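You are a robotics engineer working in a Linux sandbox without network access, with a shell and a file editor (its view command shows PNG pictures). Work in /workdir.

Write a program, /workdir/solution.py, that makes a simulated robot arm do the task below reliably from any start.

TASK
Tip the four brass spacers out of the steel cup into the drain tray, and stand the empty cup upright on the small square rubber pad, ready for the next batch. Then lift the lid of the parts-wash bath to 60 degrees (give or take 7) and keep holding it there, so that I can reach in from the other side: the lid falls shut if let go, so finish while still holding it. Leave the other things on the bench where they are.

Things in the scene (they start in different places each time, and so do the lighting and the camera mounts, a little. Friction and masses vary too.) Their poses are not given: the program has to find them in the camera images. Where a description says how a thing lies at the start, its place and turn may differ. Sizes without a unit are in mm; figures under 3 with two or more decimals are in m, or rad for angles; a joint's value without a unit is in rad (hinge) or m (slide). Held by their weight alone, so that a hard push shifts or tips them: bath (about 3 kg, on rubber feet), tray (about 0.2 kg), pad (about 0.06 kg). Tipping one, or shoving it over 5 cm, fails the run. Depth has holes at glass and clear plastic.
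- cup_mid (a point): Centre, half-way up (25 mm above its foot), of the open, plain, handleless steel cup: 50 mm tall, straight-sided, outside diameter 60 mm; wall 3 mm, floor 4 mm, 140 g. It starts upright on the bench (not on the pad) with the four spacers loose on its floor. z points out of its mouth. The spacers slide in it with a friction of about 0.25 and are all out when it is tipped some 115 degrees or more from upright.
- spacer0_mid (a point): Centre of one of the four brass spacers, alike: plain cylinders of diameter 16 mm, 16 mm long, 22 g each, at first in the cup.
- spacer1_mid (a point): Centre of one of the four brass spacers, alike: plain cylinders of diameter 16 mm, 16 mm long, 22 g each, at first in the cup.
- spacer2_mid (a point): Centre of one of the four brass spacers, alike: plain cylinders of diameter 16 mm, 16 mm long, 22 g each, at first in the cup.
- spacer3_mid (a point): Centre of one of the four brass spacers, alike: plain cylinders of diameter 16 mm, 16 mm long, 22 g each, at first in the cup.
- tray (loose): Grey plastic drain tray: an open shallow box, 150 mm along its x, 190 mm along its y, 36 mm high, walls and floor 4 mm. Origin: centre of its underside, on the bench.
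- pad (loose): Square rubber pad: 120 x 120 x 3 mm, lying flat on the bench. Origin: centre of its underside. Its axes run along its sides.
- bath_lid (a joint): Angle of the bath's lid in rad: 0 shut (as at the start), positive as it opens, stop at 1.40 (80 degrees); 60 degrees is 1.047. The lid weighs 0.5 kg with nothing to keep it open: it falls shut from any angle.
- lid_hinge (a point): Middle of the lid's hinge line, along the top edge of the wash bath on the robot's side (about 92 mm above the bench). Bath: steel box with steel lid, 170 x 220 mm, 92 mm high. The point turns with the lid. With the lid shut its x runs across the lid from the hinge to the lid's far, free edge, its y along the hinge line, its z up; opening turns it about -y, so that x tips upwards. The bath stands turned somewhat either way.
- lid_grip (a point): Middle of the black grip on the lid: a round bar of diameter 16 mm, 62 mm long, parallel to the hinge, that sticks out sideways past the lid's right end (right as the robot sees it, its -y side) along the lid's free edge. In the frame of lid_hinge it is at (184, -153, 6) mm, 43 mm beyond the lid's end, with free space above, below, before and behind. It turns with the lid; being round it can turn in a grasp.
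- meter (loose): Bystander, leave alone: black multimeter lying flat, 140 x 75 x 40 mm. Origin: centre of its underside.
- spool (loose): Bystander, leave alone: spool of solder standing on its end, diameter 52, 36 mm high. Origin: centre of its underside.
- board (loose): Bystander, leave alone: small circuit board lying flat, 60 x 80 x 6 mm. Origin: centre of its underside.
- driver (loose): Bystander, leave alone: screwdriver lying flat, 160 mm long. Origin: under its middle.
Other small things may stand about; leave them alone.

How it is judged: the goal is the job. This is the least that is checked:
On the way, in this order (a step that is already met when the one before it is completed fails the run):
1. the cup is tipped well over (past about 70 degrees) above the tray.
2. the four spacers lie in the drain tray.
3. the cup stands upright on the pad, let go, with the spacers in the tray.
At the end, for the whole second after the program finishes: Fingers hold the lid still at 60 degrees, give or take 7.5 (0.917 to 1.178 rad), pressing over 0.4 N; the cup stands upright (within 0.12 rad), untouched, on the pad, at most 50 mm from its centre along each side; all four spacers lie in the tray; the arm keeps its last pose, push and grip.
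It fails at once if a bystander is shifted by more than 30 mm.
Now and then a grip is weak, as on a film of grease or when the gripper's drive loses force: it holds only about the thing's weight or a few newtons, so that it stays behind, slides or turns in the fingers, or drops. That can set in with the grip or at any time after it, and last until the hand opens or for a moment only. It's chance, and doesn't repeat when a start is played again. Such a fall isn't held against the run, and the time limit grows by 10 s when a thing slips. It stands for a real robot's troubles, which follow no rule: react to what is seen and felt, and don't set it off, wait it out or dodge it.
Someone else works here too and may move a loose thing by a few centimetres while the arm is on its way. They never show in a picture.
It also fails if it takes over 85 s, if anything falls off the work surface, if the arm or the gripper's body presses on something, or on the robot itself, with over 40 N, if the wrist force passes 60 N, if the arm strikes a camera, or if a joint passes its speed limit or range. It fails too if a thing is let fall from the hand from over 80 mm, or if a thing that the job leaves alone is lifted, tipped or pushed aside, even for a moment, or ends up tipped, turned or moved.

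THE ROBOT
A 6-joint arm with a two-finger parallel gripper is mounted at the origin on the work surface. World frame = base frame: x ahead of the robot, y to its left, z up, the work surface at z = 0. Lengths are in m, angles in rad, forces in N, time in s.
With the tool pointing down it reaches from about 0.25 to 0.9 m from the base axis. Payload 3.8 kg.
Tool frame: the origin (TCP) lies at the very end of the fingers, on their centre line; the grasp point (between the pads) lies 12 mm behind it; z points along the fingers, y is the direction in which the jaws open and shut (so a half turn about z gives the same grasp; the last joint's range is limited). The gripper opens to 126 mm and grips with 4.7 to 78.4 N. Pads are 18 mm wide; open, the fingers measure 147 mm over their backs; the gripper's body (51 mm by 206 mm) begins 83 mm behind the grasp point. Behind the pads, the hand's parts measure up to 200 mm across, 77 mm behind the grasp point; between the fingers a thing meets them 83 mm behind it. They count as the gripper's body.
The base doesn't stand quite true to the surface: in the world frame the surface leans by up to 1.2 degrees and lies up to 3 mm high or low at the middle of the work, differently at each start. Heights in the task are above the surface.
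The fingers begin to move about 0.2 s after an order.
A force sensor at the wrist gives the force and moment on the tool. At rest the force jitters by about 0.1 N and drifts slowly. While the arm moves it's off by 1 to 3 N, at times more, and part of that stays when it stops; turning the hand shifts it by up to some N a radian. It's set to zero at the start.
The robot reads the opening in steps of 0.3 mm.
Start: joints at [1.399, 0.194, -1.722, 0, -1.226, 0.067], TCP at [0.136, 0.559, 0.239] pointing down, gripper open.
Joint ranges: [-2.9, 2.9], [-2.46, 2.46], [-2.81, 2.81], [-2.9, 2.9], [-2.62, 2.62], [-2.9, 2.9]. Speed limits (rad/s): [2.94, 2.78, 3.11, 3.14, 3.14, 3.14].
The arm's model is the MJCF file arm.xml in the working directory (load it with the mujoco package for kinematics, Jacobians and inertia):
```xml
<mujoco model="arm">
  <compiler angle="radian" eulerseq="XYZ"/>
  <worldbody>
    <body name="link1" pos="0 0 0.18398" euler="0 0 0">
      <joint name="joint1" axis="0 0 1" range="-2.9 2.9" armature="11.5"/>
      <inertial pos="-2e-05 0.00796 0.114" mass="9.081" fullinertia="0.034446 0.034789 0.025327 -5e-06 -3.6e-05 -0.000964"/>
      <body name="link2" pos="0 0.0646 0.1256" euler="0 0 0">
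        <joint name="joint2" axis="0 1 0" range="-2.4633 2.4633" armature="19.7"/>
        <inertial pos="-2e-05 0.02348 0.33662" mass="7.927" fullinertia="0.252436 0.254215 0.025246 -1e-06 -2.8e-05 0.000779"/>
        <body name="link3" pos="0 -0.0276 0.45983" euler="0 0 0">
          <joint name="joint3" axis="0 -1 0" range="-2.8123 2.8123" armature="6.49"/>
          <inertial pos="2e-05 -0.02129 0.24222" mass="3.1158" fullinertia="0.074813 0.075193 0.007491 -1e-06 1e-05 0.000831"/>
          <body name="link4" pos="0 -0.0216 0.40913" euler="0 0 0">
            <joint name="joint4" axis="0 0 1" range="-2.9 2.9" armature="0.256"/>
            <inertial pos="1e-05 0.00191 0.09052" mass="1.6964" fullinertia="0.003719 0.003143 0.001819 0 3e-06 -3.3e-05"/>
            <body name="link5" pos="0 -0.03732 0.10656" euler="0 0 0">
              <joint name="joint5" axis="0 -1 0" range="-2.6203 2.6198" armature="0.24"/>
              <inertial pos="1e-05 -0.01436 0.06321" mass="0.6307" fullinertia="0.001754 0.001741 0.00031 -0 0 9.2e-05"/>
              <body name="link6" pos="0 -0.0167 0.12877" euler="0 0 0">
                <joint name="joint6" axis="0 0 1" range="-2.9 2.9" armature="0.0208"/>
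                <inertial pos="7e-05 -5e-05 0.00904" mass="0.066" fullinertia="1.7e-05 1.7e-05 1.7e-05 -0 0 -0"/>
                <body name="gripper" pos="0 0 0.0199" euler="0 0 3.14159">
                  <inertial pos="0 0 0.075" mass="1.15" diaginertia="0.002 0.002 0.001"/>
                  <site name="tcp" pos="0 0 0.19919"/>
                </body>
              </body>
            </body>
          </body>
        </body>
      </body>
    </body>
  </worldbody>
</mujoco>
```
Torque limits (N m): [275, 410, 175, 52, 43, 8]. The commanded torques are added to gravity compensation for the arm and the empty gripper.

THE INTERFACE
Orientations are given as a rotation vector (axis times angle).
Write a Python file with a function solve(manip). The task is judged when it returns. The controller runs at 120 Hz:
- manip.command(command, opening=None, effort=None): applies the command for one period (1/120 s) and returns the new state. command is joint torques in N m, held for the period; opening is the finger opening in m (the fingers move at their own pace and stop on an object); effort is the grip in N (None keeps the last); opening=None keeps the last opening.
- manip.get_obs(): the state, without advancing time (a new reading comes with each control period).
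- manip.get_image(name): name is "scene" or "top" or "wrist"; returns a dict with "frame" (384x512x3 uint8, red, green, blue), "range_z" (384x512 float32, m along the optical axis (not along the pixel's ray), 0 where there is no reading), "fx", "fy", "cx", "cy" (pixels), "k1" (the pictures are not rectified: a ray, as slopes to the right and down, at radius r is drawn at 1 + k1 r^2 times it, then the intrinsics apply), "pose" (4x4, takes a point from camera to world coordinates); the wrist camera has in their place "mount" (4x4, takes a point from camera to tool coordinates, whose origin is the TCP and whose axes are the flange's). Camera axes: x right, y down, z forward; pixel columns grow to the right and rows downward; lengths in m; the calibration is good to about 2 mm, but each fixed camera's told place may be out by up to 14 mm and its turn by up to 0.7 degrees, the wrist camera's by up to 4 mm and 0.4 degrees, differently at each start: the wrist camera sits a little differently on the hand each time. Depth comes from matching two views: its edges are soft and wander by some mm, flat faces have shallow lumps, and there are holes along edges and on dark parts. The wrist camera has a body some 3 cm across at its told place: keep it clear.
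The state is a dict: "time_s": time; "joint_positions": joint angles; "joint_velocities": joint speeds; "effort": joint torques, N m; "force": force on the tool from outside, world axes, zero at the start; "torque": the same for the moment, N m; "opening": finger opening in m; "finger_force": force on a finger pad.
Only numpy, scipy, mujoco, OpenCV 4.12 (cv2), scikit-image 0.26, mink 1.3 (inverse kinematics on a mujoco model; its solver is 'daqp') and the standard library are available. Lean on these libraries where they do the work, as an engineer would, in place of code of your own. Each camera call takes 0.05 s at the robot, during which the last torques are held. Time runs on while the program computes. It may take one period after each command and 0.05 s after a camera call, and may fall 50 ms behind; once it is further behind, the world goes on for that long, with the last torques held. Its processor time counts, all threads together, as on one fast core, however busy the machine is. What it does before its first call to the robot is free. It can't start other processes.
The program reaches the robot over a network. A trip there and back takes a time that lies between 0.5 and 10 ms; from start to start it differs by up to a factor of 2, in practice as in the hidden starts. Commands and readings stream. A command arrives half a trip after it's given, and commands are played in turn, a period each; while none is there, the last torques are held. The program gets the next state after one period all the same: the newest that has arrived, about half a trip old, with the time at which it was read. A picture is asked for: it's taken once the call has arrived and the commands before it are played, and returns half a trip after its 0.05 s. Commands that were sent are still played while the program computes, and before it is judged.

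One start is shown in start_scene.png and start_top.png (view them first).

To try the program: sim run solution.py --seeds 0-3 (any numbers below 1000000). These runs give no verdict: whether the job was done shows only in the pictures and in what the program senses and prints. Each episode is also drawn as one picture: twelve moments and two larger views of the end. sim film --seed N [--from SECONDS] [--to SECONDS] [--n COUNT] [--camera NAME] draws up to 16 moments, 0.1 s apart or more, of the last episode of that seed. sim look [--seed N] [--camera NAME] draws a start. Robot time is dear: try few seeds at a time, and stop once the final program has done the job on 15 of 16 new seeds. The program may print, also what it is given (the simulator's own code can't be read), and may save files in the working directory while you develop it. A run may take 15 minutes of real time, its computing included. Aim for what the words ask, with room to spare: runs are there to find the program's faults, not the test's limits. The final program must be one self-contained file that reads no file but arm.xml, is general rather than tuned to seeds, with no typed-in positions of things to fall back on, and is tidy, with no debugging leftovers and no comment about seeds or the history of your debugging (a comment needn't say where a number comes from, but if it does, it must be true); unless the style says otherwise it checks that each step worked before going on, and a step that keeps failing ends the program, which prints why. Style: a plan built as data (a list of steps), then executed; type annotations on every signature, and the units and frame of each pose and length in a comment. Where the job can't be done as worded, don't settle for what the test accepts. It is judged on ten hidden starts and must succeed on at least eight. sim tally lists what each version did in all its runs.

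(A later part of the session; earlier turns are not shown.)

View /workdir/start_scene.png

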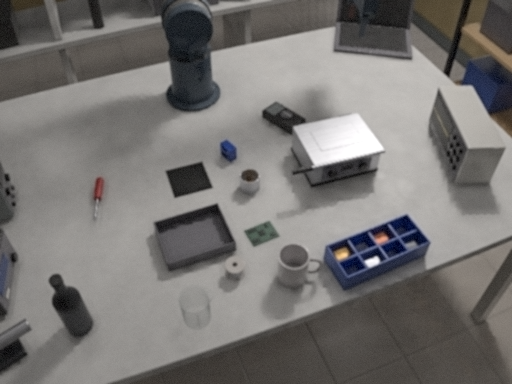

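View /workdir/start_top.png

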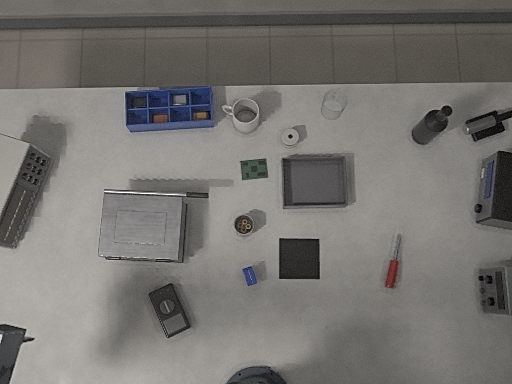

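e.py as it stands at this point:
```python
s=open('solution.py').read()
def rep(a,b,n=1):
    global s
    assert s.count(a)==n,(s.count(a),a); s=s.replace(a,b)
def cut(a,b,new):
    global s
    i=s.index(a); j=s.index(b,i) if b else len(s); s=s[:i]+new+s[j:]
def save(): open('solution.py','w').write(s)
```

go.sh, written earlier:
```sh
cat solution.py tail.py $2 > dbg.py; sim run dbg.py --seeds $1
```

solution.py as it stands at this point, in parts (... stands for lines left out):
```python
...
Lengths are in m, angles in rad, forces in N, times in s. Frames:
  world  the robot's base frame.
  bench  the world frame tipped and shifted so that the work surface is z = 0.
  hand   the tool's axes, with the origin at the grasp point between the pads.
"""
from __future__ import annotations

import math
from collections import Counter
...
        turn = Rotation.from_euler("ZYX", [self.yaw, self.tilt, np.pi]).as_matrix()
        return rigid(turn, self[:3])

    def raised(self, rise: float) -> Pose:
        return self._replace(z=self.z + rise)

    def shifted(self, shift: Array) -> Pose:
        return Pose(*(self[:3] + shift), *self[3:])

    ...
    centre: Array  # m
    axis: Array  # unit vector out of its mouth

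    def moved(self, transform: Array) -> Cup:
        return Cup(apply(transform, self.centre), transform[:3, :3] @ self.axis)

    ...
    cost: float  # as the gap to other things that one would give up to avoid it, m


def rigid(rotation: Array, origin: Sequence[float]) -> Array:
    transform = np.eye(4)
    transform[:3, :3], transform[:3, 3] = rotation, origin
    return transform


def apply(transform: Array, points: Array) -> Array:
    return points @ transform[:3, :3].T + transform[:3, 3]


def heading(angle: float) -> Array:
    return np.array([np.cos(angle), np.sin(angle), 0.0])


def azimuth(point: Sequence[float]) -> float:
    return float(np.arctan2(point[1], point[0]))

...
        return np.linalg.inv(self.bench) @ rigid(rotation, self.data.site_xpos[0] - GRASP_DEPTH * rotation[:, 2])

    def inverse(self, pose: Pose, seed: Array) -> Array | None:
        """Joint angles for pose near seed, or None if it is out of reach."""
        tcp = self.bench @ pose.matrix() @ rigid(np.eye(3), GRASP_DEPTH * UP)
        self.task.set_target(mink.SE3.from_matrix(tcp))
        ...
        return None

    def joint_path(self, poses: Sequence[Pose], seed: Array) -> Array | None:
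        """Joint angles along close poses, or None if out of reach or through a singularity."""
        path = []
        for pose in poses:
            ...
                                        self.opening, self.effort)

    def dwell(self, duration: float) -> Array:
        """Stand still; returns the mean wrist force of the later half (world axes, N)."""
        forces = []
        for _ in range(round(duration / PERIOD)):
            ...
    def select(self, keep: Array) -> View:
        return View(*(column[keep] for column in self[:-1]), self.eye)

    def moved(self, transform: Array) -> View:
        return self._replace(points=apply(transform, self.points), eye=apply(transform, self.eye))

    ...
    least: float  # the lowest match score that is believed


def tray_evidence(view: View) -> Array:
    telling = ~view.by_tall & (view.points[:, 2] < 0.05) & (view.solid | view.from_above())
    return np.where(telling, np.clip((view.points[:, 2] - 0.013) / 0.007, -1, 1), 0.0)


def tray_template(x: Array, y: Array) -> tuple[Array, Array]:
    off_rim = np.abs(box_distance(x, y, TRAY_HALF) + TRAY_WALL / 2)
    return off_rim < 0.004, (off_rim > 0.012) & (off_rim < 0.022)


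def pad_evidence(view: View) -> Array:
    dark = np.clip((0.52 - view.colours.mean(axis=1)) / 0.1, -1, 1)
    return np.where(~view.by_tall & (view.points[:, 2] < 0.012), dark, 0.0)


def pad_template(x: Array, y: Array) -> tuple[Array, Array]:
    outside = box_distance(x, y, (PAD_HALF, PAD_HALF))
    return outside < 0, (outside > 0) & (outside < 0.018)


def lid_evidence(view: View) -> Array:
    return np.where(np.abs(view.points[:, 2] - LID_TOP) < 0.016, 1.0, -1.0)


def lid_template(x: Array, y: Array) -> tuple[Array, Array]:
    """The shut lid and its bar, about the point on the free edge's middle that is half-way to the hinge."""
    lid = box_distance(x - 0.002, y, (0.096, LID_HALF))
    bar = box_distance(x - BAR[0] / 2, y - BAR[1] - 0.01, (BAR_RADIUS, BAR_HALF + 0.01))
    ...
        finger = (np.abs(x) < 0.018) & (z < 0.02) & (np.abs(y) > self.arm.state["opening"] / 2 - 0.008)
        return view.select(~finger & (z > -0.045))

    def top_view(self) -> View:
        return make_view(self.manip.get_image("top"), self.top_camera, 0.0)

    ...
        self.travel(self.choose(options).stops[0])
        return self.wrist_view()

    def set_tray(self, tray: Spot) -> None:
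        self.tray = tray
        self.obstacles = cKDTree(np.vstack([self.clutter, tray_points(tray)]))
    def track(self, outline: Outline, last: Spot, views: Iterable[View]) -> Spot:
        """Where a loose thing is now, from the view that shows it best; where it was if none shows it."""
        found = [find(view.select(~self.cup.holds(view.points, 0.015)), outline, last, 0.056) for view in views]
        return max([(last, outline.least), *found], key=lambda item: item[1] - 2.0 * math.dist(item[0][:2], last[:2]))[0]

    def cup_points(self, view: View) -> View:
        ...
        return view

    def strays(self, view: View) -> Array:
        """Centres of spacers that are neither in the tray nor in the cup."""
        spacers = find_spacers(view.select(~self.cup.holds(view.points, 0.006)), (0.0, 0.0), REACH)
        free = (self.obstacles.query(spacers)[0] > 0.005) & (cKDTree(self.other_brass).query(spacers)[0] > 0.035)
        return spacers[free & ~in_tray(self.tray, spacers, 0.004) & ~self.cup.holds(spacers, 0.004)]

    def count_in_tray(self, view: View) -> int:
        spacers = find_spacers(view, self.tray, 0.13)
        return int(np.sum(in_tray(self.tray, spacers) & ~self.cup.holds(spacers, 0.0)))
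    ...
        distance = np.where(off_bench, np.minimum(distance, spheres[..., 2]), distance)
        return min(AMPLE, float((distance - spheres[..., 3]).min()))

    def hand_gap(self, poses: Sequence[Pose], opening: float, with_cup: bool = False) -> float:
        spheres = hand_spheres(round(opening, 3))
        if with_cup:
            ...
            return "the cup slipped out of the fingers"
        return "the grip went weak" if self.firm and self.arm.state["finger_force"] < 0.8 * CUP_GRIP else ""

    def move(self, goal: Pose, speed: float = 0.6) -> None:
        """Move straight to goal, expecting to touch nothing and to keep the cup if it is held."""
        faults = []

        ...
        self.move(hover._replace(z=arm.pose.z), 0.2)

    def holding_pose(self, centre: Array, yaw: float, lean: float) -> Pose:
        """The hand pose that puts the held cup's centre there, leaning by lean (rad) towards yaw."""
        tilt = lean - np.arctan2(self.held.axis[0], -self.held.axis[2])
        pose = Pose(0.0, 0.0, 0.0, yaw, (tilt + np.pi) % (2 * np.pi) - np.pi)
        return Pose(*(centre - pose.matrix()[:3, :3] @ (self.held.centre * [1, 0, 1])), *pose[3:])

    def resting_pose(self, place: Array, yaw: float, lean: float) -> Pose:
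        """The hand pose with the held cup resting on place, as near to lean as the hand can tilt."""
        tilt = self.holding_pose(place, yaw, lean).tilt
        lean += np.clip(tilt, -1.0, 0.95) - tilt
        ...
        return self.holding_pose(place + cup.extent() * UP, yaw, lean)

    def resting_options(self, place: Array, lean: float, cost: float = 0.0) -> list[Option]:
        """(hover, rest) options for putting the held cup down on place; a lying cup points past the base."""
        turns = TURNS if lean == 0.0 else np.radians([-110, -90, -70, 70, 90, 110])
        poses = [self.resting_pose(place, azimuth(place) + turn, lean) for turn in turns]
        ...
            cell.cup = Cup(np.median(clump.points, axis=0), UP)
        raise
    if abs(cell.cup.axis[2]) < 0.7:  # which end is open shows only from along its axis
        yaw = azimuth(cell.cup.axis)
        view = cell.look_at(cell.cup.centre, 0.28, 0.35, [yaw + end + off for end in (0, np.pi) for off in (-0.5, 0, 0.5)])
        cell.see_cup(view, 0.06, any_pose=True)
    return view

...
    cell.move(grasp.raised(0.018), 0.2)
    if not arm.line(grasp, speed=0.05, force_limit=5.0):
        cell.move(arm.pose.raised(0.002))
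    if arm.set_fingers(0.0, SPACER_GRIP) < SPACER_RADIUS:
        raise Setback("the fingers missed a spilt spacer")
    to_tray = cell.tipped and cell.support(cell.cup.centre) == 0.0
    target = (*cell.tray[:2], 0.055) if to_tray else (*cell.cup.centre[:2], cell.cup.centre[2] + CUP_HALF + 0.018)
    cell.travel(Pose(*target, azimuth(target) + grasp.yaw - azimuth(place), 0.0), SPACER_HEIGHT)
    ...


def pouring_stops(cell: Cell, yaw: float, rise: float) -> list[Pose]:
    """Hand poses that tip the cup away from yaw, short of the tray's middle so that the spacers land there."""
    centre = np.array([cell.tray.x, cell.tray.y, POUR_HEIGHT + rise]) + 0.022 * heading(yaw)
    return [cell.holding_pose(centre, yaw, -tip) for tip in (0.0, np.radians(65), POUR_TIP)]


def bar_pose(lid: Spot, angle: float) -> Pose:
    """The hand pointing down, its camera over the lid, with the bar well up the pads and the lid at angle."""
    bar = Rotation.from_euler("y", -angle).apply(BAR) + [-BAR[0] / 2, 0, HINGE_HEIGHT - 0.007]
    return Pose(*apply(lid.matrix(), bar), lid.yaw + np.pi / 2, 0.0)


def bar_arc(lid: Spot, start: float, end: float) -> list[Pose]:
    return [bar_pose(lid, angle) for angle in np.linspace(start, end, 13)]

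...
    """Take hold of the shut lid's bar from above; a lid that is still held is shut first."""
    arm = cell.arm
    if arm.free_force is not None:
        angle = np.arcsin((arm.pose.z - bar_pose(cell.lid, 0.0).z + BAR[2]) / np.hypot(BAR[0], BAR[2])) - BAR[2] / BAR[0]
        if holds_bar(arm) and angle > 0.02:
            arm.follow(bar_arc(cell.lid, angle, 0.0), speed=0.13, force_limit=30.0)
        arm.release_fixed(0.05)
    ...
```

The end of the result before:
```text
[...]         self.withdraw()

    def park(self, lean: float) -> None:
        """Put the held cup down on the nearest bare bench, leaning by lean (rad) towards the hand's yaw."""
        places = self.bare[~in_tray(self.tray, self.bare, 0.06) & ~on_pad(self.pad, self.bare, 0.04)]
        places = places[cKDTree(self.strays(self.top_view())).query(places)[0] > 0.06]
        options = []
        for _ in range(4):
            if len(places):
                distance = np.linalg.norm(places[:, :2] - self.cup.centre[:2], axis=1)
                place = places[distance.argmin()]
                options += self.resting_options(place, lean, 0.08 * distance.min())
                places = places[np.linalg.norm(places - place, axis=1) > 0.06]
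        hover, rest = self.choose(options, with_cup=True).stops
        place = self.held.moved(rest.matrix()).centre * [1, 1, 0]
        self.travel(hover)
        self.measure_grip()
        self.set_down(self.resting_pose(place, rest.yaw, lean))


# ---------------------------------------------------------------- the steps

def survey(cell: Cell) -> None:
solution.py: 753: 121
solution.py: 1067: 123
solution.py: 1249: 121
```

```bash
cd /workdir; python - <<'E'
from e import *
def doc(sig,text,ind=4):
    rep(sig+"\n",sig+"\n"+" "*ind+'"""'+text+'"""\n')
doc("    def raised(self, rise: float) -> Pose:","The same pose, higher by rise (m).",8)
doc("    def shifted(self, shift: Array) -> Pose:","The same pose, moved by shift (m, bench frame).",8)
doc("    def moved(self, transform: Array) -> Cup:","The same cup in the frame that transform (4x4, m) leads to.",8)
doc("    def moved(self, transform: Array) -> View:","The same view in the frame that transform (4x4, m) leads to.",8)
doc("def rigid(rotation: Array, origin: Sequence[float]) -> Array:","4x4 transform from a rotation matrix and an origin (m).")
doc("def apply(transform: Array, points: Array) -> Array:","Points (m) in the frame that transform leads to.")
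doc("def heading(angle: float) -> Array:","The level unit vector at angle (rad) from x.")
doc("def azimuth(point: Sequence[float]) -> float:","The angle (rad) of a point or direction from x, seen from above.")
doc("def tray_evidence(view: View) -> Array:","High enough to be the tray's rim.")
doc("def tray_template(x: Array, y: Array) -> tuple[Array, Array]:","The rim, and a band on either side of it (tray frame, m).")
doc("def pad_evidence(view: View) -> Array:","Flat and dark.")
doc("def pad_template(x: Array, y: Array) -> tuple[Array, Array]:","The square, and a band round it (pad frame, m).")
doc("def lid_evidence(view: View) -> Array:","At the height of the shut lid.")
rep("The shut lid and its bar, about the point on the free edge's middle that is half-way to the hinge.","The edge of the shut lid with its bar, and a band round it (lid frame, m).")
rep("origin at the grasp point between the pads.\n","origin at the grasp point between the pads.\n  lid    the shut lid's axes, with the origin on the bench half-way from the hinge to the bar's axis.\nPoses, places and points are in the bench frame wherever no other frame is named.\n")
doc("    def top_view(self) -> View:","A picture from the top camera.",8)
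doc("    def set_tray(self, tray: Spot) -> None:","Note where the tray stands, also as an obstacle.",8)
doc("    def count_in_tray(self, view: View) -> int:","How many spacers the view shows in the tray.",8)
doc("    def hand_gap(self, poses: Sequence[Pose], opening: float, with_cup: bool = False) -> float:","The least gap (m) of the hand at poses, with the fingers at opening (m) and perhaps the cup in them.",8)
doc("def bar_arc(lid: Spot, start: float, end: float) -> list[Pose]:","Hand poses on the bar as the lid goes from start to end (rad).")
rep("Hand poses that tip the cup away from yaw, short of the tray's middle so that the spacers land there.\"\"\"",
"Hand poses with the cup upright, half-way over and fully tipped away from yaw (rad).\n\n    The cup is rise (m) above the pouring height, and short of the tray's middle so that the spacers land there.\n    \"\"\"")
rep("centre there, leaning by lean","centre there (m), leaning by lean")
rep("resting on place, as near to lean as","resting on place (m), as near to lean (rad) as")
rep("down on place; a lying cup","down on place (m); a lying cup")
rep('"""Centres of spacers that','"""Centres (m) of spacers that')
rep('"""Joint angles for pose near','"""Joint angles (rad) for pose near')
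rep('"""Joint angles along close','"""Joint angles (rad) along close')
rep('"""Stand still; returns','"""Stand still for duration (s); returns')
rep('"""Move straight to goal, expecting','"""Move straight to goal at up to speed (m/s), expecting')
rep("and the lid at angle.","and the lid at angle (rad).")
rep("        return max([(last, outline.least), *found], key=lambda item: item[1] - 2.0 * math.dist(item[0][:2], last[:2]))[0]",
"        return max([(last, outline.least), *found], key=lambda fit: fit[1] - 2 * math.dist(fit[0][:2], last[:2]))[0]")
rep("        view = cell.look_at(cell.cup.centre, 0.28, 0.35, [yaw + end + off for end in (0, np.pi) for off in (-0.5, 0, 0.5)])\n","        view = cell.look_at(cell.cup.centre, 0.28, 0.35, yaws)\n")
rep("        yaw = azimuth(cell.cup.axis)\n","        yaws = [azimuth(cell.cup.axis) + end + off for end in (0, np.pi) for off in (-0.5, 0, 0.5)]\n")
rep("        angle = np.arcsin((arm.pose.z - bar_pose(cell.lid, 0.0).z + BAR[2]) / np.hypot(BAR[0], BAR[2])) - BAR[2] / BAR[0]\n",
"        above_hinge = arm.pose.z - bar_pose(cell.lid, 0.0).z + BAR[2]  # of the bar, m\n        angle = np.arcsin(above_hinge / np.hypot(BAR[0], BAR[2])) - np.arctan2(BAR[2], BAR[0])\n")
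rep('''< SPACER_RADIUS:
        raise''','''< SPACER_RADIUS:
        cell.withdraw()
        raise''')
rep("    def move(self, goal: Pose, speed: float = 0.6) -> None:\n        \"\"\"Move straight to goal at up to speed (m/s), expecting to touch nothing and to keep the cup if it is held.","    def move(self, goal: Pose, speed: float = 0.6) -> None:\n        \"\"\"Move straight to goal at up to speed (m/s), expecting to touch nothing and to keep a held cup.")
save()
E
awk 'length>120{print FNR": "length}' solution.py; sed -n '325,760p' solution.py
```

```bash
cd /workdir; rm -f d/r*; F='find \|drawn\|brass_in\|given\|printed\| cup \['; sh go.sh 31 h_s.py | grep -v "$F"
```

```text

    def follow(self, poses: Sequence[Pose], speed: float = 0.6, force_limit: float = 15.0,
               stop: Callable[[], bool] = lambda: False) -> bool:
        """Move smoothly through close poses, the hand at up to speed (m/s).

        Brakes and returns False when the wrist force grows by force_limit (N) or stop() holds.
        """
        path = self.joint_path(poses, self.joints)
        if path is None:
            raise Setback("the arm cannot reach along the way")
        path[0] = self.joints
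        lengths = np.linalg.norm(np.diff(poses, axis=0) * HAND_TRAVEL, axis=1)
        turns = np.abs(np.diff(path, axis=0) / (0.65 * SPEED_LIMITS)).max(axis=1)
        times = np.r_[0.0, np.cumsum(np.maximum(lengths / speed, turns) + 1e-6)]  # at top speed
        knots = times / times[-1]
        spline = CubicSpline(knots, path)
        duration = max(1.875 * times[-1], np.sqrt(5.8 * lengths.sum() / 1.5), 0.25)
        felt = np.array(self.state["force"])
        baseline = felt if self.free_force is None else self.free_force
        clock, pace, braking = 0.0, 1.0, 0.0
        while clock < 1.0 and pace > 0.0:
            clock = min(1.0, clock + pace * PERIOD / duration)
            s = clock ** 3 * (10 - 15 * clock + 6 * clock ** 2)
            rate = 30 * (clock * (1 - clock)) ** 2 / duration
            ds = rate * pace
            dds = 60 * clock * (1 - clock) * (1 - 2 * clock) * (pace / duration) ** 2 - rate * braking
            self.tick(spline(s), spline(s, 1) * ds, spline(s, 2) * ds ** 2 + spline(s, 1) * dds)
            felt = felt + 0.4 * (self.state["force"] - felt)
            touched = (np.linalg.norm(felt - baseline) > force_limit
                       and (felt - baseline) @ (felt + baseline) > -force_limit ** 2)
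            if not braking and (touched or stop()):
                braking = 1 / max(0.02 if touched else 0.08, 0.5 * ds * lengths.sum())
            pace -= braking * PERIOD
        self.pose = Pose(*(np.interp(s, knots, column) for column in np.transpose(poses)))
        self.dwell(0.1)
        self.rest()
        return not braking

    def line(self, goal: Pose, **options: Any) -> bool:
        """Move straight to goal; options and result as for follow."""
        return self.follow(between(self.pose, goal), **options)

    def grip_fixed(self, effort: float) -> None:
        """Close on a fixed thing; the hand yields to the wrist force from now until release_fixed."""
        self.free_force = self.dwell(0.15)
        self.set_fingers(0.0, effort)
        self.dwell(0.3)
        self.rest()

    def release_fixed(self, opening: float) -> None:
        """Open the fingers to opening (m) and stop yielding, where the hand now is."""
        self.set_fingers(opening)
        self.joints = self.joints + self.give_way()[0]
        self.pose = self.pose.shifted(self.given)
        self.free_force, self.given = None, np.zeros(3)

    def set_fingers(self, opening: float, effort: float | None = None) -> float:
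        """Order an opening (m) and wait until the fingers stop; returns the opening reached."""
        self.opening, self.effort = opening, effort or self.effort
        self.dwell(0.3)
        for _ in range(20):
            before = self.state["opening"]
            self.dwell(0.08)
            if abs(self.state["opening"] - before) < 5e-4:
                break
        self.rest()
        return self.state["opening"]


# ---------------------------------------------------------------- seeing

class View(NamedTuple):
    """One picture as a list of coloured points."""
    points: Array  # N x 3, bench frame, m
    colours: Array  # N x 3, red, green, blue; the bare bench is about (1, 1, 1)
    hole: Array  # N, True where the depth was filled in from the nearest reading
    solid: Array  # N, True where the depth was read on a face, away from a soft edge
    by_tall: Array  # N, True on and beside anything taller than the cup, where soft edges mislead
    eye: Array  # the camera's centre, bench frame, m

    def select(self, keep: Array) -> View:
        return View(*(column[keep] for column in self[:-1]), self.eye)

    def moved(self, transform: Array) -> View:
        """The same view in the frame that transform (4x4, m) leads to."""
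        return self._replace(points=apply(transform, self.points), eye=apply(transform, self.eye))

    def near(self, place: Sequence[float], radius: float) -> View:
        """The points within radius (m) of a place along x and y, below the hand's travel height."""
        return self.select((np.abs(self.points[:, :2] - place[:2]).max(axis=1) < radius)
                           & (self.points[:, 2] < 0.13))

    def brass(self) -> Array:
        """Which points have the colour of brass."""
        red, green, blue = self.colours.T
        return (red - blue > 0.11 * red + 0.02) & (np.abs(green - blue - 0.58 * (red - blue)) < 0.23 * (red - blue))

    def from_above(self) -> Array:
        """Which points are seen from within about 35 degrees of the vertical."""
        sight = self.eye - self.points
        return np.hypot(*sight[:, :2].T) < 0.7 * sight[:, 2]

    def onto_level(self, height: float) -> Array:
        """Where each pixel's ray meets the level at height (m), bench frame."""
        rays = self.points - self.eye
        return self.eye + rays * ((height - self.eye[2]) / rays[:, 2:])


@lru_cache
def pixel_rays(shape: tuple[int, int], fx: float, fy: float, cx: float, cy: float, k1: float) -> Array:
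    """The ray (camera frame, z = 1) of every pixel."""
    pixels = np.indices(shape, dtype=np.float32)[::-1].reshape(2, -1).T
    lens = np.array([[fx, 0, cx], [0, fy, cy], [0, 0, 1]])
    slopes = cv2.undistortPoints(pixels[:, None].copy(), lens, np.array([k1, 0, 0, 0]))[:, 0]
    return np.c_[slopes, np.ones(len(slopes))]


def make_view(image: dict[str, Any], camera: Array, nearest: float) -> View:
    """Unproject a picture (camera: camera frame to bench frame), less what is within nearest (m)."""
    depth = image["range_z"]
    source = ndimage.distance_transform_edt(depth == 0, return_distances=False, return_indices=True)
    filled = depth[tuple(source)]
    keep = cv2.erode((filled > nearest).astype(np.uint8), np.ones((11, 11))).ravel() > 0
    rays = pixel_rays(depth.shape, *(image[key] for key in ("fx", "fy", "cx", "cy", "k1")))
    points = apply(camera, rays * filled.reshape(-1, 1))
    colours = cv2.GaussianBlur(image["frame"].astype(np.float32), (3, 3), 0).reshape(-1, 3)
    bare = colours[::7][np.abs(points[::7, 2]) < 0.025]
    colours /= np.percentile(bare if len(bare) > 100 else colours[::7], 70, axis=0)
    slope = np.hypot(*np.gradient(cv2.GaussianBlur(filled, (5, 5), 0))) * image["fx"] / filled
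    hole = depth.ravel() == 0
    by_tall = cv2.dilate((points[:, 2] > 0.065).astype(np.uint8).reshape(depth.shape), np.ones((9, 9))).ravel() > 0
    return View(points, colours, hole, ~hole & (slope.ravel() < 3.0), by_tall, camera[:3, 3]).select(keep)


def fit_surface(points: Array) -> Array:
    """4x4 that takes a frame lying in the work surface to the frame of the points."""
    points = points[(np.abs(points[:, 2]) < 0.05) & (np.hypot(points[:, 0], points[:, 1]) < REACH)][::9]
    terms = np.c_[points[:, :2], np.ones(len(points))]
    plane = np.array([0.0, 0.0, np.median(points[:, 2])])
    for tolerance in (0.02, 0.01, 0.006, 0.004, 0.003):
        flat = np.abs(points[:, 2] - terms @ plane) < tolerance
        plane = np.linalg.lstsq(terms[flat], points[flat, 2], rcond=None)[0]
    return rigid(Rotation.from_rotvec([plane[1], -plane[0], 0]).as_matrix(), plane[2] * UP)


@dataclass(frozen=True)
class Outline:
    """How a thing looks from above."""
    name: str
    radius: float  # of the square about its origin that holds the template, m
    evidence: Callable[[View], Array]  # per point: 1 like the thing, -1 unlike it, 0 no telling
    template: Callable[[Array, Array], tuple[Array, Array]]  # (x, y) in its frame -> on it, beside it
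    turn: float  # its yaw is sought within plus or minus this, rad
    least: float  # the lowest match score that is believed


def tray_evidence(view: View) -> Array:
    """High enough to be the tray's rim."""
    telling = ~view.by_tall & (view.points[:, 2] < 0.05) & (view.solid | view.from_above())
    return np.where(telling, np.clip((view.points[:, 2] - 0.013) / 0.007, -1, 1), 0.0)


def tray_template(x: Array, y: Array) -> tuple[Array, Array]:
    """The rim, and a band on either side of it (tray frame, m)."""
    off_rim = np.abs(box_distance(x, y, TRAY_HALF) + TRAY_WALL / 2)
    return off_rim < 0.004, (off_rim > 0.012) & (off_rim < 0.022)


def pad_evidence(view: View) -> Array:
    """Flat and dark."""
    dark = np.clip((0.52 - view.colours.mean(axis=1)) / 0.1, -1, 1)
    return np.where(~view.by_tall & (view.points[:, 2] < 0.012), dark, 0.0)


def pad_template(x: Array, y: Array) -> tuple[Array, Array]:
    """The square, and a band round it (pad frame, m)."""
    outside = box_distance(x, y, (PAD_HALF, PAD_HALF))
    return outside < 0, (outside > 0) & (outside < 0.018)


def lid_evidence(view: View) -> Array:
    """At the height of the shut lid."""
    return np.where(np.abs(view.points[:, 2] - LID_TOP) < 0.016, 1.0, -1.0)


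def lid_template(x: Array, y: Array) -> tuple[Array, Array]:
    """The edge of the shut lid with its bar, and a band round it (lid frame, m)."""
    lid = box_distance(x - 0.002, y, (0.096, LID_HALF))
    bar = box_distance(x - BAR[0] / 2, y - BAR[1] - 0.01, (BAR_RADIUS, BAR_HALF + 0.01))
    outside = np.minimum(lid, bar)
    return (outside < 0) & (outside > -0.025), (outside > 0) & (outside < 0.02)


TRAY = Outline("tray", 0.16, tray_evidence, tray_template, np.pi / 2, 0.26)
PAD = Outline("pad", 0.115, pad_evidence, pad_template, np.pi / 4, 0.45)
LID = Outline("bath", 0.24, lid_evidence, lid_template, np.pi / 3, 0.5)


def raster(points: Array, values: Array, corner: Array, cells: int, cell: float) -> Array:
    """Mean of values on a square grid [x, y] from corner (bench frame, m); 0 where nothing is seen."""
    index = np.rint((points[:, :2] - corner) / cell).astype(int)
    inside = np.all((index >= 0) & (index < cells), axis=1)
    flat = index[inside] @ [cells, 1]
    total, count = (cv2.GaussianBlur(np.bincount(flat, weights, cells ** 2).reshape(cells, cells)
                                     .astype(np.float32), (3, 3), 0.6) for weights in (values[inside], None))
    return total / np.maximum(count, 0.05)


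def match(view: View, outline: Outline, around: Spot, shift: float, turn: float, cell: float) -> tuple[Spot, float]:
    """The best fit of an outline within shift (m) and turn (rad) of a spot, and its score (at most 1)."""
    half, slack = round(outline.radius / cell), round(shift / cell)
    corner = np.array(around[:2]) - (half + slack) * cell
    evidence = outline.evidence(view)
    seen = raster(view.points[evidence != 0], evidence[evidence != 0], corner, 2 * (half + slack) + 1, cell)
    x, y = np.mgrid[-half:half + 1, -half:half + 1] * cell
    best = (around, -1.0)
    for yaw in around.yaw + np.linspace(-turn, turn, 1 + 2 * round(turn * outline.radius / (3 * cell))):
        on, beside = outline.template(x * np.cos(yaw) + y * np.sin(yaw), y * np.cos(yaw) - x * np.sin(yaw))
        kernel = (on / on.sum() - beside / beside.sum()).astype(np.float32) / 2
        _, score, _, (column, row) = cv2.minMaxLoc(cv2.matchTemplate(seen, kernel, cv2.TM_CCORR))
        if score > best[1]:
            best = (Spot(*(corner + (np.array([row, column]) + half) * cell), yaw), score)
    return best


def find(view: View, outline: Outline, around: Spot | None, shift: float) -> tuple[Spot, float]:
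    """The best place for a thing within shift (m) of a spot, or anywhere within reach, and its score."""
    if around is None:
        spot, _ = match(view, outline, Spot(0.0, 0.0, 0.0), REACH - 0.1, outline.turn, 0.006)
    else:
        spot, _ = match(view.near(around, outline.radius + shift), outline, around, shift, 0.25, 0.004)
    return match(view.near(spot, outline.radius + 0.01), outline, spot, 0.01, 0.08, 0.002)


def require(view: View, outline: Outline, around: Spot | None = None) -> Spot:
    """Find a thing that must be in the view."""
    spot, score = find(view, outline, around, 0.1)
    if score < outline.least:
        raise Setback(f"the {outline.name} is not to be seen")
    return spot


def find_full_cup(view: View) -> Array:
    """The centre (bench frame, m) of the cup seen from above: a patch of brass with open bench round it."""
    cell, corner = 0.004, np.array([-REACH, -REACH])
    radius = np.hypot(*np.mgrid[-14:15, -14:15]) * cell

    def share(condition: Array, region: Array) -> Array:
        grid = raster(view.points, condition.astype(float), corner, round(2 * REACH / cell), cell)
        return cv2.filter2D(grid, -1, region / region.sum())

    brass = share(view.brass(), radius < 0.022)
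    open_bench = share(view.points[:, 2] < 0.01, np.abs(radius - CUP_RADIUS - 0.018) < 0.006)
    _, score, _, (column, row) = cv2.minMaxLoc(np.sqrt(np.maximum(brass, 0)) * open_bench ** 3)
    if score < 0.3:
        raise Setback("the cup is not to be seen")
    return np.r_[corner + np.array([row, column]) * cell, CUP_HALF]


def cup_misfit(cup: Cup, points: Array, eye: Array) -> Array:
    """Distance (m) from each point to the nearest face of the cup, plus a penalty if that face is hidden."""
    radial, along = cup.profile(points)
    sight = eye - points
    rise = sight @ cup.axis
    past_end, past_wall = np.maximum(np.abs(along) - CUP_HALF, 0), np.maximum(radial - CUP_RADIUS, 0)
    facing = np.einsum("ij,ij->i", points - cup.centre - along[:, None] * cup.axis, sight) > 0
    at_mouth = points + sight * ((CUP_HALF - along) / np.maximum(rise, 1e-6))[:, None]
    seen_inside = (rise > 0) & (cup.profile(at_mouth)[0] < CUP_RADIUS + 0.002)
    faces = [(np.hypot(radial - CUP_RADIUS, past_end), facing),
             (np.hypot(radial - CUP_RADIUS + CUP_WALL, past_end), seen_inside),
             (np.hypot(along + CUP_HALF - CUP_FLOOR, past_wall), seen_inside),
             (np.hypot(along + CUP_HALF, past_wall), rise < 0)]
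    return np.min([distance + 0.006 * ~visible for distance, visible in faces], axis=0)


def fit_cup(view: View, guesses: Iterable[Cup]) -> tuple[Cup, float]:
    """The cup near one of the guesses that best fits the view's points, and the share of those near that lie on it."""
    points = view.points[::1 + len(view.points) // 400]
    if len(points) < 100:
        raise Setback("the cup is not to be seen")

    def varied(guess: Cup, change: Array) -> Cup:
        axis = guess.axis + np.cross(change[3:], guess.axis)
        return Cup(guess.centre + change[:3], axis / np.linalg.norm(axis))

    def misfit(change: Array, guess: Cup) -> Array:
        return np.r_[cup_misfit(varied(guess, change), points, view.eye), 0.002 * change[3:]]

    fits = [(least_squares(misfit, np.zeros(6), args=(guess,), loss="cauchy", f_scale=0.002,
                           x_scale=[0.01] * 3 + [0.3] * 3, max_nfev=20, ftol=1e-3), guess) for guess in guesses]
    best, guess = min(fits, key=lambda fit: fit[0].cost)
    cup, on_cup = varied(guess, best.x), best.fun[:len(points)] < 0.004
    if on_cup.sum() > 50:
        foot, rim = np.percentile(cup.profile(points[on_cup])[1], [1, 99])
        if rim - foot > 1.6 * CUP_HALF:  # a wall seen end to end fixes the centre along the axis
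            cup = Cup(cup.centre + cup.axis * (foot + rim) / 2, cup.axis)
    return cup, float(on_cup.sum() / max(cup.holds(points, 0.008).sum(), 0.6 * len(points)))


def cup_guesses(points: Array) -> list[Cup]:
    """Standing, upturned and lying cups that fill the place of these points (bench frame, m)."""
    low, high = np.percentile(points, [2, 98], axis=0)
    axes = [UP, -UP] + [heading(yaw) for yaw in np.arange(8) * np.pi / 4]
    return [Cup(np.r_[(low + high)[:2] / 2, high[2] - Cup(low, axis).extent()], axis) for axis in axes]


def largest_clump(view: View) -> View:
    """The biggest group of points that hang together, seen from above."""
    if not len(view.points):
        return view
    index = tuple(((view.points[:, :2] - view.points[:, :2].min(axis=0)) / 0.005).astype(int).T)
    filled = np.zeros(np.max(index, axis=1) + 1, bool)
    filled[index] = True
    labels = ndimage.label(ndimage.binary_dilation(filled, iterations=2))[0][index]
    return view.select(labels == np.bincount(labels).argmax())


def find_spacers(view: View, around: Sequence[float], radius: float) -> Array:
    """Centres (N x 3, bench frame, m) of the spacers within radius (m) of a place that are seen from above."""
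    view = view.near(around, radius)
    view = view.select((view.points[:, 2] < 0.035) & view.from_above())
    cell, level = 0.002, SPACER_RADIUS + TRAY_WALL
    corner = np.array(around[:2]) - radius
    brass = raster(view.onto_level(level), view.brass().astype(float), corner, round(2 * radius / cell), cell)
    disc = cv2.getStructuringElement(cv2.MORPH_ELLIPSE, (9, 9)).astype(np.float32)
    centres = []
    while len(centres) < 30:
        _, fill, _, (column, row) = cv2.minMaxLoc(cv2.filter2D(brass, -1, disc / disc.sum()))
        if fill < 0.35:
            break
        centres.append([*(corner + np.array([row, column]) * cell), level])
        cv2.circle(brass, (column, row), 6, 0.0, -1)
    return np.array(centres).reshape(-1, 3)


def grid_where(view: View, condition: Array, share: float, width: int, cell: float) -> Array:
    """Points (z = 0, bench frame, m) about which, over width cells, that share of the view meets condition."""
    grid = raster(view.points, condition.astype(float), np.array([-1.0, -1.0]), round(2 / cell), cell)
    index = np.argwhere(cv2.blur(grid, (width, width)) > share)
    return np.c_[index * cell - 1.0, np.zeros(len(index))]


def obstacle_points(view: View) -> Array:
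    """Points (bench frame, m) that fill what stands on the bench; clear things are taken to be tall."""
    clear = grid_where(view, view.hole & (view.colours.mean(axis=1) > 0.5), 0.75, 3, 0.006)
    tops = np.vstack([view.points[view.points[:, 2] > 0.012], clear + 0.11 * UP])
    columns = np.vstack([tops - drop * UP for drop in np.arange(0, 0.3, 0.02)])
    cells = np.rint(columns[columns[:, 2] > 0.01] / 0.006).astype(int)
    return cells[np.unique(cells @ [1 << 20, 1 << 10, 1], return_index=True)[1]] * 0.006


def with_overhang(points: Array, lid: Spot) -> Array:
    """Obstacle points (bench frame, m) with the lid's bar as it is: clear of the bench."""
    x, y, _ = lid.local(points).T
    at_bar = box_distance(x - BAR[0] / 2, y - BAR[1] + 0.004, (BAR_RADIUS, BAR_HALF - 0.004)) < 0.012
    bar = [(BAR[0] / 2 + BAR_RADIUS * np.cos(angle), BAR[1] + along, HINGE_HEIGHT + BAR[2] + BAR_RADIUS * np.sin(angle))
           for angle in np.arange(8) * np.pi / 4 for along in np.linspace(-BAR_HALF, BAR_HALF + 0.012, 15)]
    return np.vstack([points[~at_bar], apply(lid.matrix(), np.array(bar))])


def in_tray(tray: Spot, points: Array, slack: float = 0.0) -> Array:
    """Which points (bench frame, m) lie over the tray grown by slack (m)."""
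    return box_distance(*tray.local(points)[:, :2].T, TRAY_HALF) < slack


def on_pad(pad: Spot, points: Array, slack: float = 0.0) -> Array:
    """Which points (bench frame, m) lie over the pad grown by slack (m)."""
    return box_distance(*pad.local(points)[:, :2].T, (PAD_HALF, PAD_HALF)) < slack


def lid_angle(view: View, lid: Spot) -> float:
    """The opening angle (rad) of the raised lid, from points on its top face."""
    x, y, z = (lid.local(view.points[view.solid]) - [-BAR[0] / 2, 0, HINGE_HEIGHT]).T
    radius = np.hypot(x, z)
    face = (np.abs(y) < LID_HALF - 0.01) & (radius > 0.06) & (radius < 0.165) & (z > 0.02)
    if face.sum() < 200:
        raise Setback("the lid is not seen to be open")
    return float(np.median(np.arctan2(z[face], x[face]) - np.arcsin((LID_TOP - HINGE_HEIGHT) / radius[face])))


def tray_points(tray: Spot) -> Array:
    """Points (bench frame, m) on the tray's walls."""
    x, y = np.mgrid[-0.073:0.0731:0.00365, -0.093:0.0931:0.00372]
    rim = box_distance(x, y, TRAY_HALF) > -TRAY_WALL
    return apply(tray.matrix(), np.vstack([np.c_[x[rim], y[rim], np.full(rim.sum(), z)]
                                           for z in (0.012, 0.024, TRAY_HEIGHT)]))


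# ---------------------------------------------------------------- the work cell

class Cell:
    """The robot, its cameras and what it knows of the bench (all in the bench frame, m)."""

    def __init__(self, manip: Any) -> None:
        self.manip = manip
        self.arm = Arm(manip)
        self.home = self.arm.pose  # out of the top camera's way
        self.top_camera = np.eye(4)  # camera frame to bench frame
        self.clutter = np.empty((0, 3))  # points on everything but the cup, the spacers and the tray
        self.obstacles = cKDTree(self.clutter)  # the same with the tray
        self.bare = np.empty((0, 3))  # places with room to put the cup down
        self.other_brass = np.empty((0, 3))  # points on brass-coloured things that are not spacers
        self.lid = self.tray = self.pad = Spot(np.nan, np.nan, np.nan)
        self.cup = Cup(np.full(3, np.nan), UP)  # where it was last seen or felt
        self.held: Cup | None = None  # the cup in the hand frame, while it is gripped
        self.firm = False  # whether the present grip has been sound so far
        self.handled = False  # whether the cup has been gripped yet
        self.tipped = False  # whether the cup has been tipped over the tray
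        self.empty = False  # whether the cup is empty

    # ---- looking

    def wrist_view(self) -> View:
        """A wrist picture without the hand."""
        image = self.manip.get_image("wrist")
        self.arm.state = self.manip.get_obs()
        hand = self.arm.hand()
        view = make_view(image, hand @ rigid(np.eye(3), GRASP_DEPTH * UP) @ image["mount"], 0.1)
        x, y, z = apply(np.linalg.inv(hand), view.points).T
        finger = (np.abs(x) < 0.018) & (z < 0.02) & (np.abs(y) > self.arm.state["opening"] / 2 - 0.008)
        return view.select(~finger & (z > -0.045))

    def top_view(self) -> View:
        """A picture from the top camera."""
        return make_view(self.manip.get_image("top"), self.top_camera, 0.0)

    def look_at(self, place: Array, distance: float, tilt: float = 0.0, yaws: Iterable[float] = ()) -> View:
        """Aim the wrist camera at a point from distance (m), with the hand at tilt and at one of yaws."""
        options = []
        for yaw in list(yaws) or azimuth(place) + TURNS[1::2]:
            pose = Pose(0.0, 0.0, 0.0, unwrap(yaw, place), tilt)
            aim = apply(pose.matrix(), CAMERA + distance * np.array([-0.1, 0.0, 1.0]))
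            options.append(Option([Pose(*(place - aim), *pose[3:])], FULL_OPEN,
                                  0.003 * abs(pose.yaw - self.arm.pose.yaw) + 0.002 * abs(pose.yaw - azimuth(place))))
        self.travel(self.choose(options).stops[0])
        return self.wrist_view()
```

```text
seed 31: ran (65.08 s, 3.51 s of it while the program computed)
  peaks (forces smoothed over 0.04 s; joint_speed as a share of its limit): {'wrist_N': 19.77, 'joint_speed': 0.65}; upsets: ['tray was moved 18 mm at 4.8 s']
      0.0 survey the bench
      6.5 ready the cup
      7.7 pick up the cup
      7.7  chose [0.5, -0.15, 0.03, -1.86, 0.87] back 0.00 op 0.126 gap 0.030 0.030
     12.7 pour
     12.7  chose [0.59, -0.3, 0.08, -1.62, -1.32] back 0.00 op 0.06 gap 0.030 0.026
     22.0   strays [[0.566, -0.164, 0.012], [0.592, -0.222, 0.012]]
    22.0 s, pour: not all the spacers are in the tray
     22.0 ready the cup
     22.6   strays [[0.564, -0.164, 0.012], [0.592, -0.222, 0.012]]
     22.6  chose [0.52, -0.21, 0.03, -1.43, 0.86] back 0.00 op 0.084 gap 0.023 0.030
     28.6   strays [[0.564, -0.166, 0.012], [0.592, -0.224, 0.012]]
     28.6   strays [[0.564, -0.166, 0.012], [0.592, -0.222, 0.012]]
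     28.6  chose [0.56, -0.17, 0.02, -2.12, 0.0] back 0.00 op 0.036 gap 0.030 0.030
     30.9   strays [[0.564, -0.162, 0.012]]
     35.4   strays [[0.592, -0.22, 0.012]]
     35.4   strays [[0.592, -0.222, 0.012]]
     35.4  chose [0.59, -0.22, 0.02, -2.71, 0.0] back 0.00 op 0.036 gap 0.030 0.030
     36.9   strays [[0.594, -0.218, 0.012]]
     41.3 pick up the cup
     41.3  chose [0.52, -0.21, 0.03, -1.43, 0.87] back 0.00 op 0.126 gap 0.022 0.030
     47.1 pour
     47.1 stand the cup on the pad
     47.1  chose [0.5, 0.04, 0.03, -1.49, 0.87] back 0.00 op 0.084 gap 0.030 0.030
     51.6 inspect
     54.8   count_in_tray 4
     54.8 grip the lid
     60.3 lift the lid
    holding the lid at 60.4 degrees
    done at 63.8 s
    saved d/r6641.pk  63.8
1 run
```

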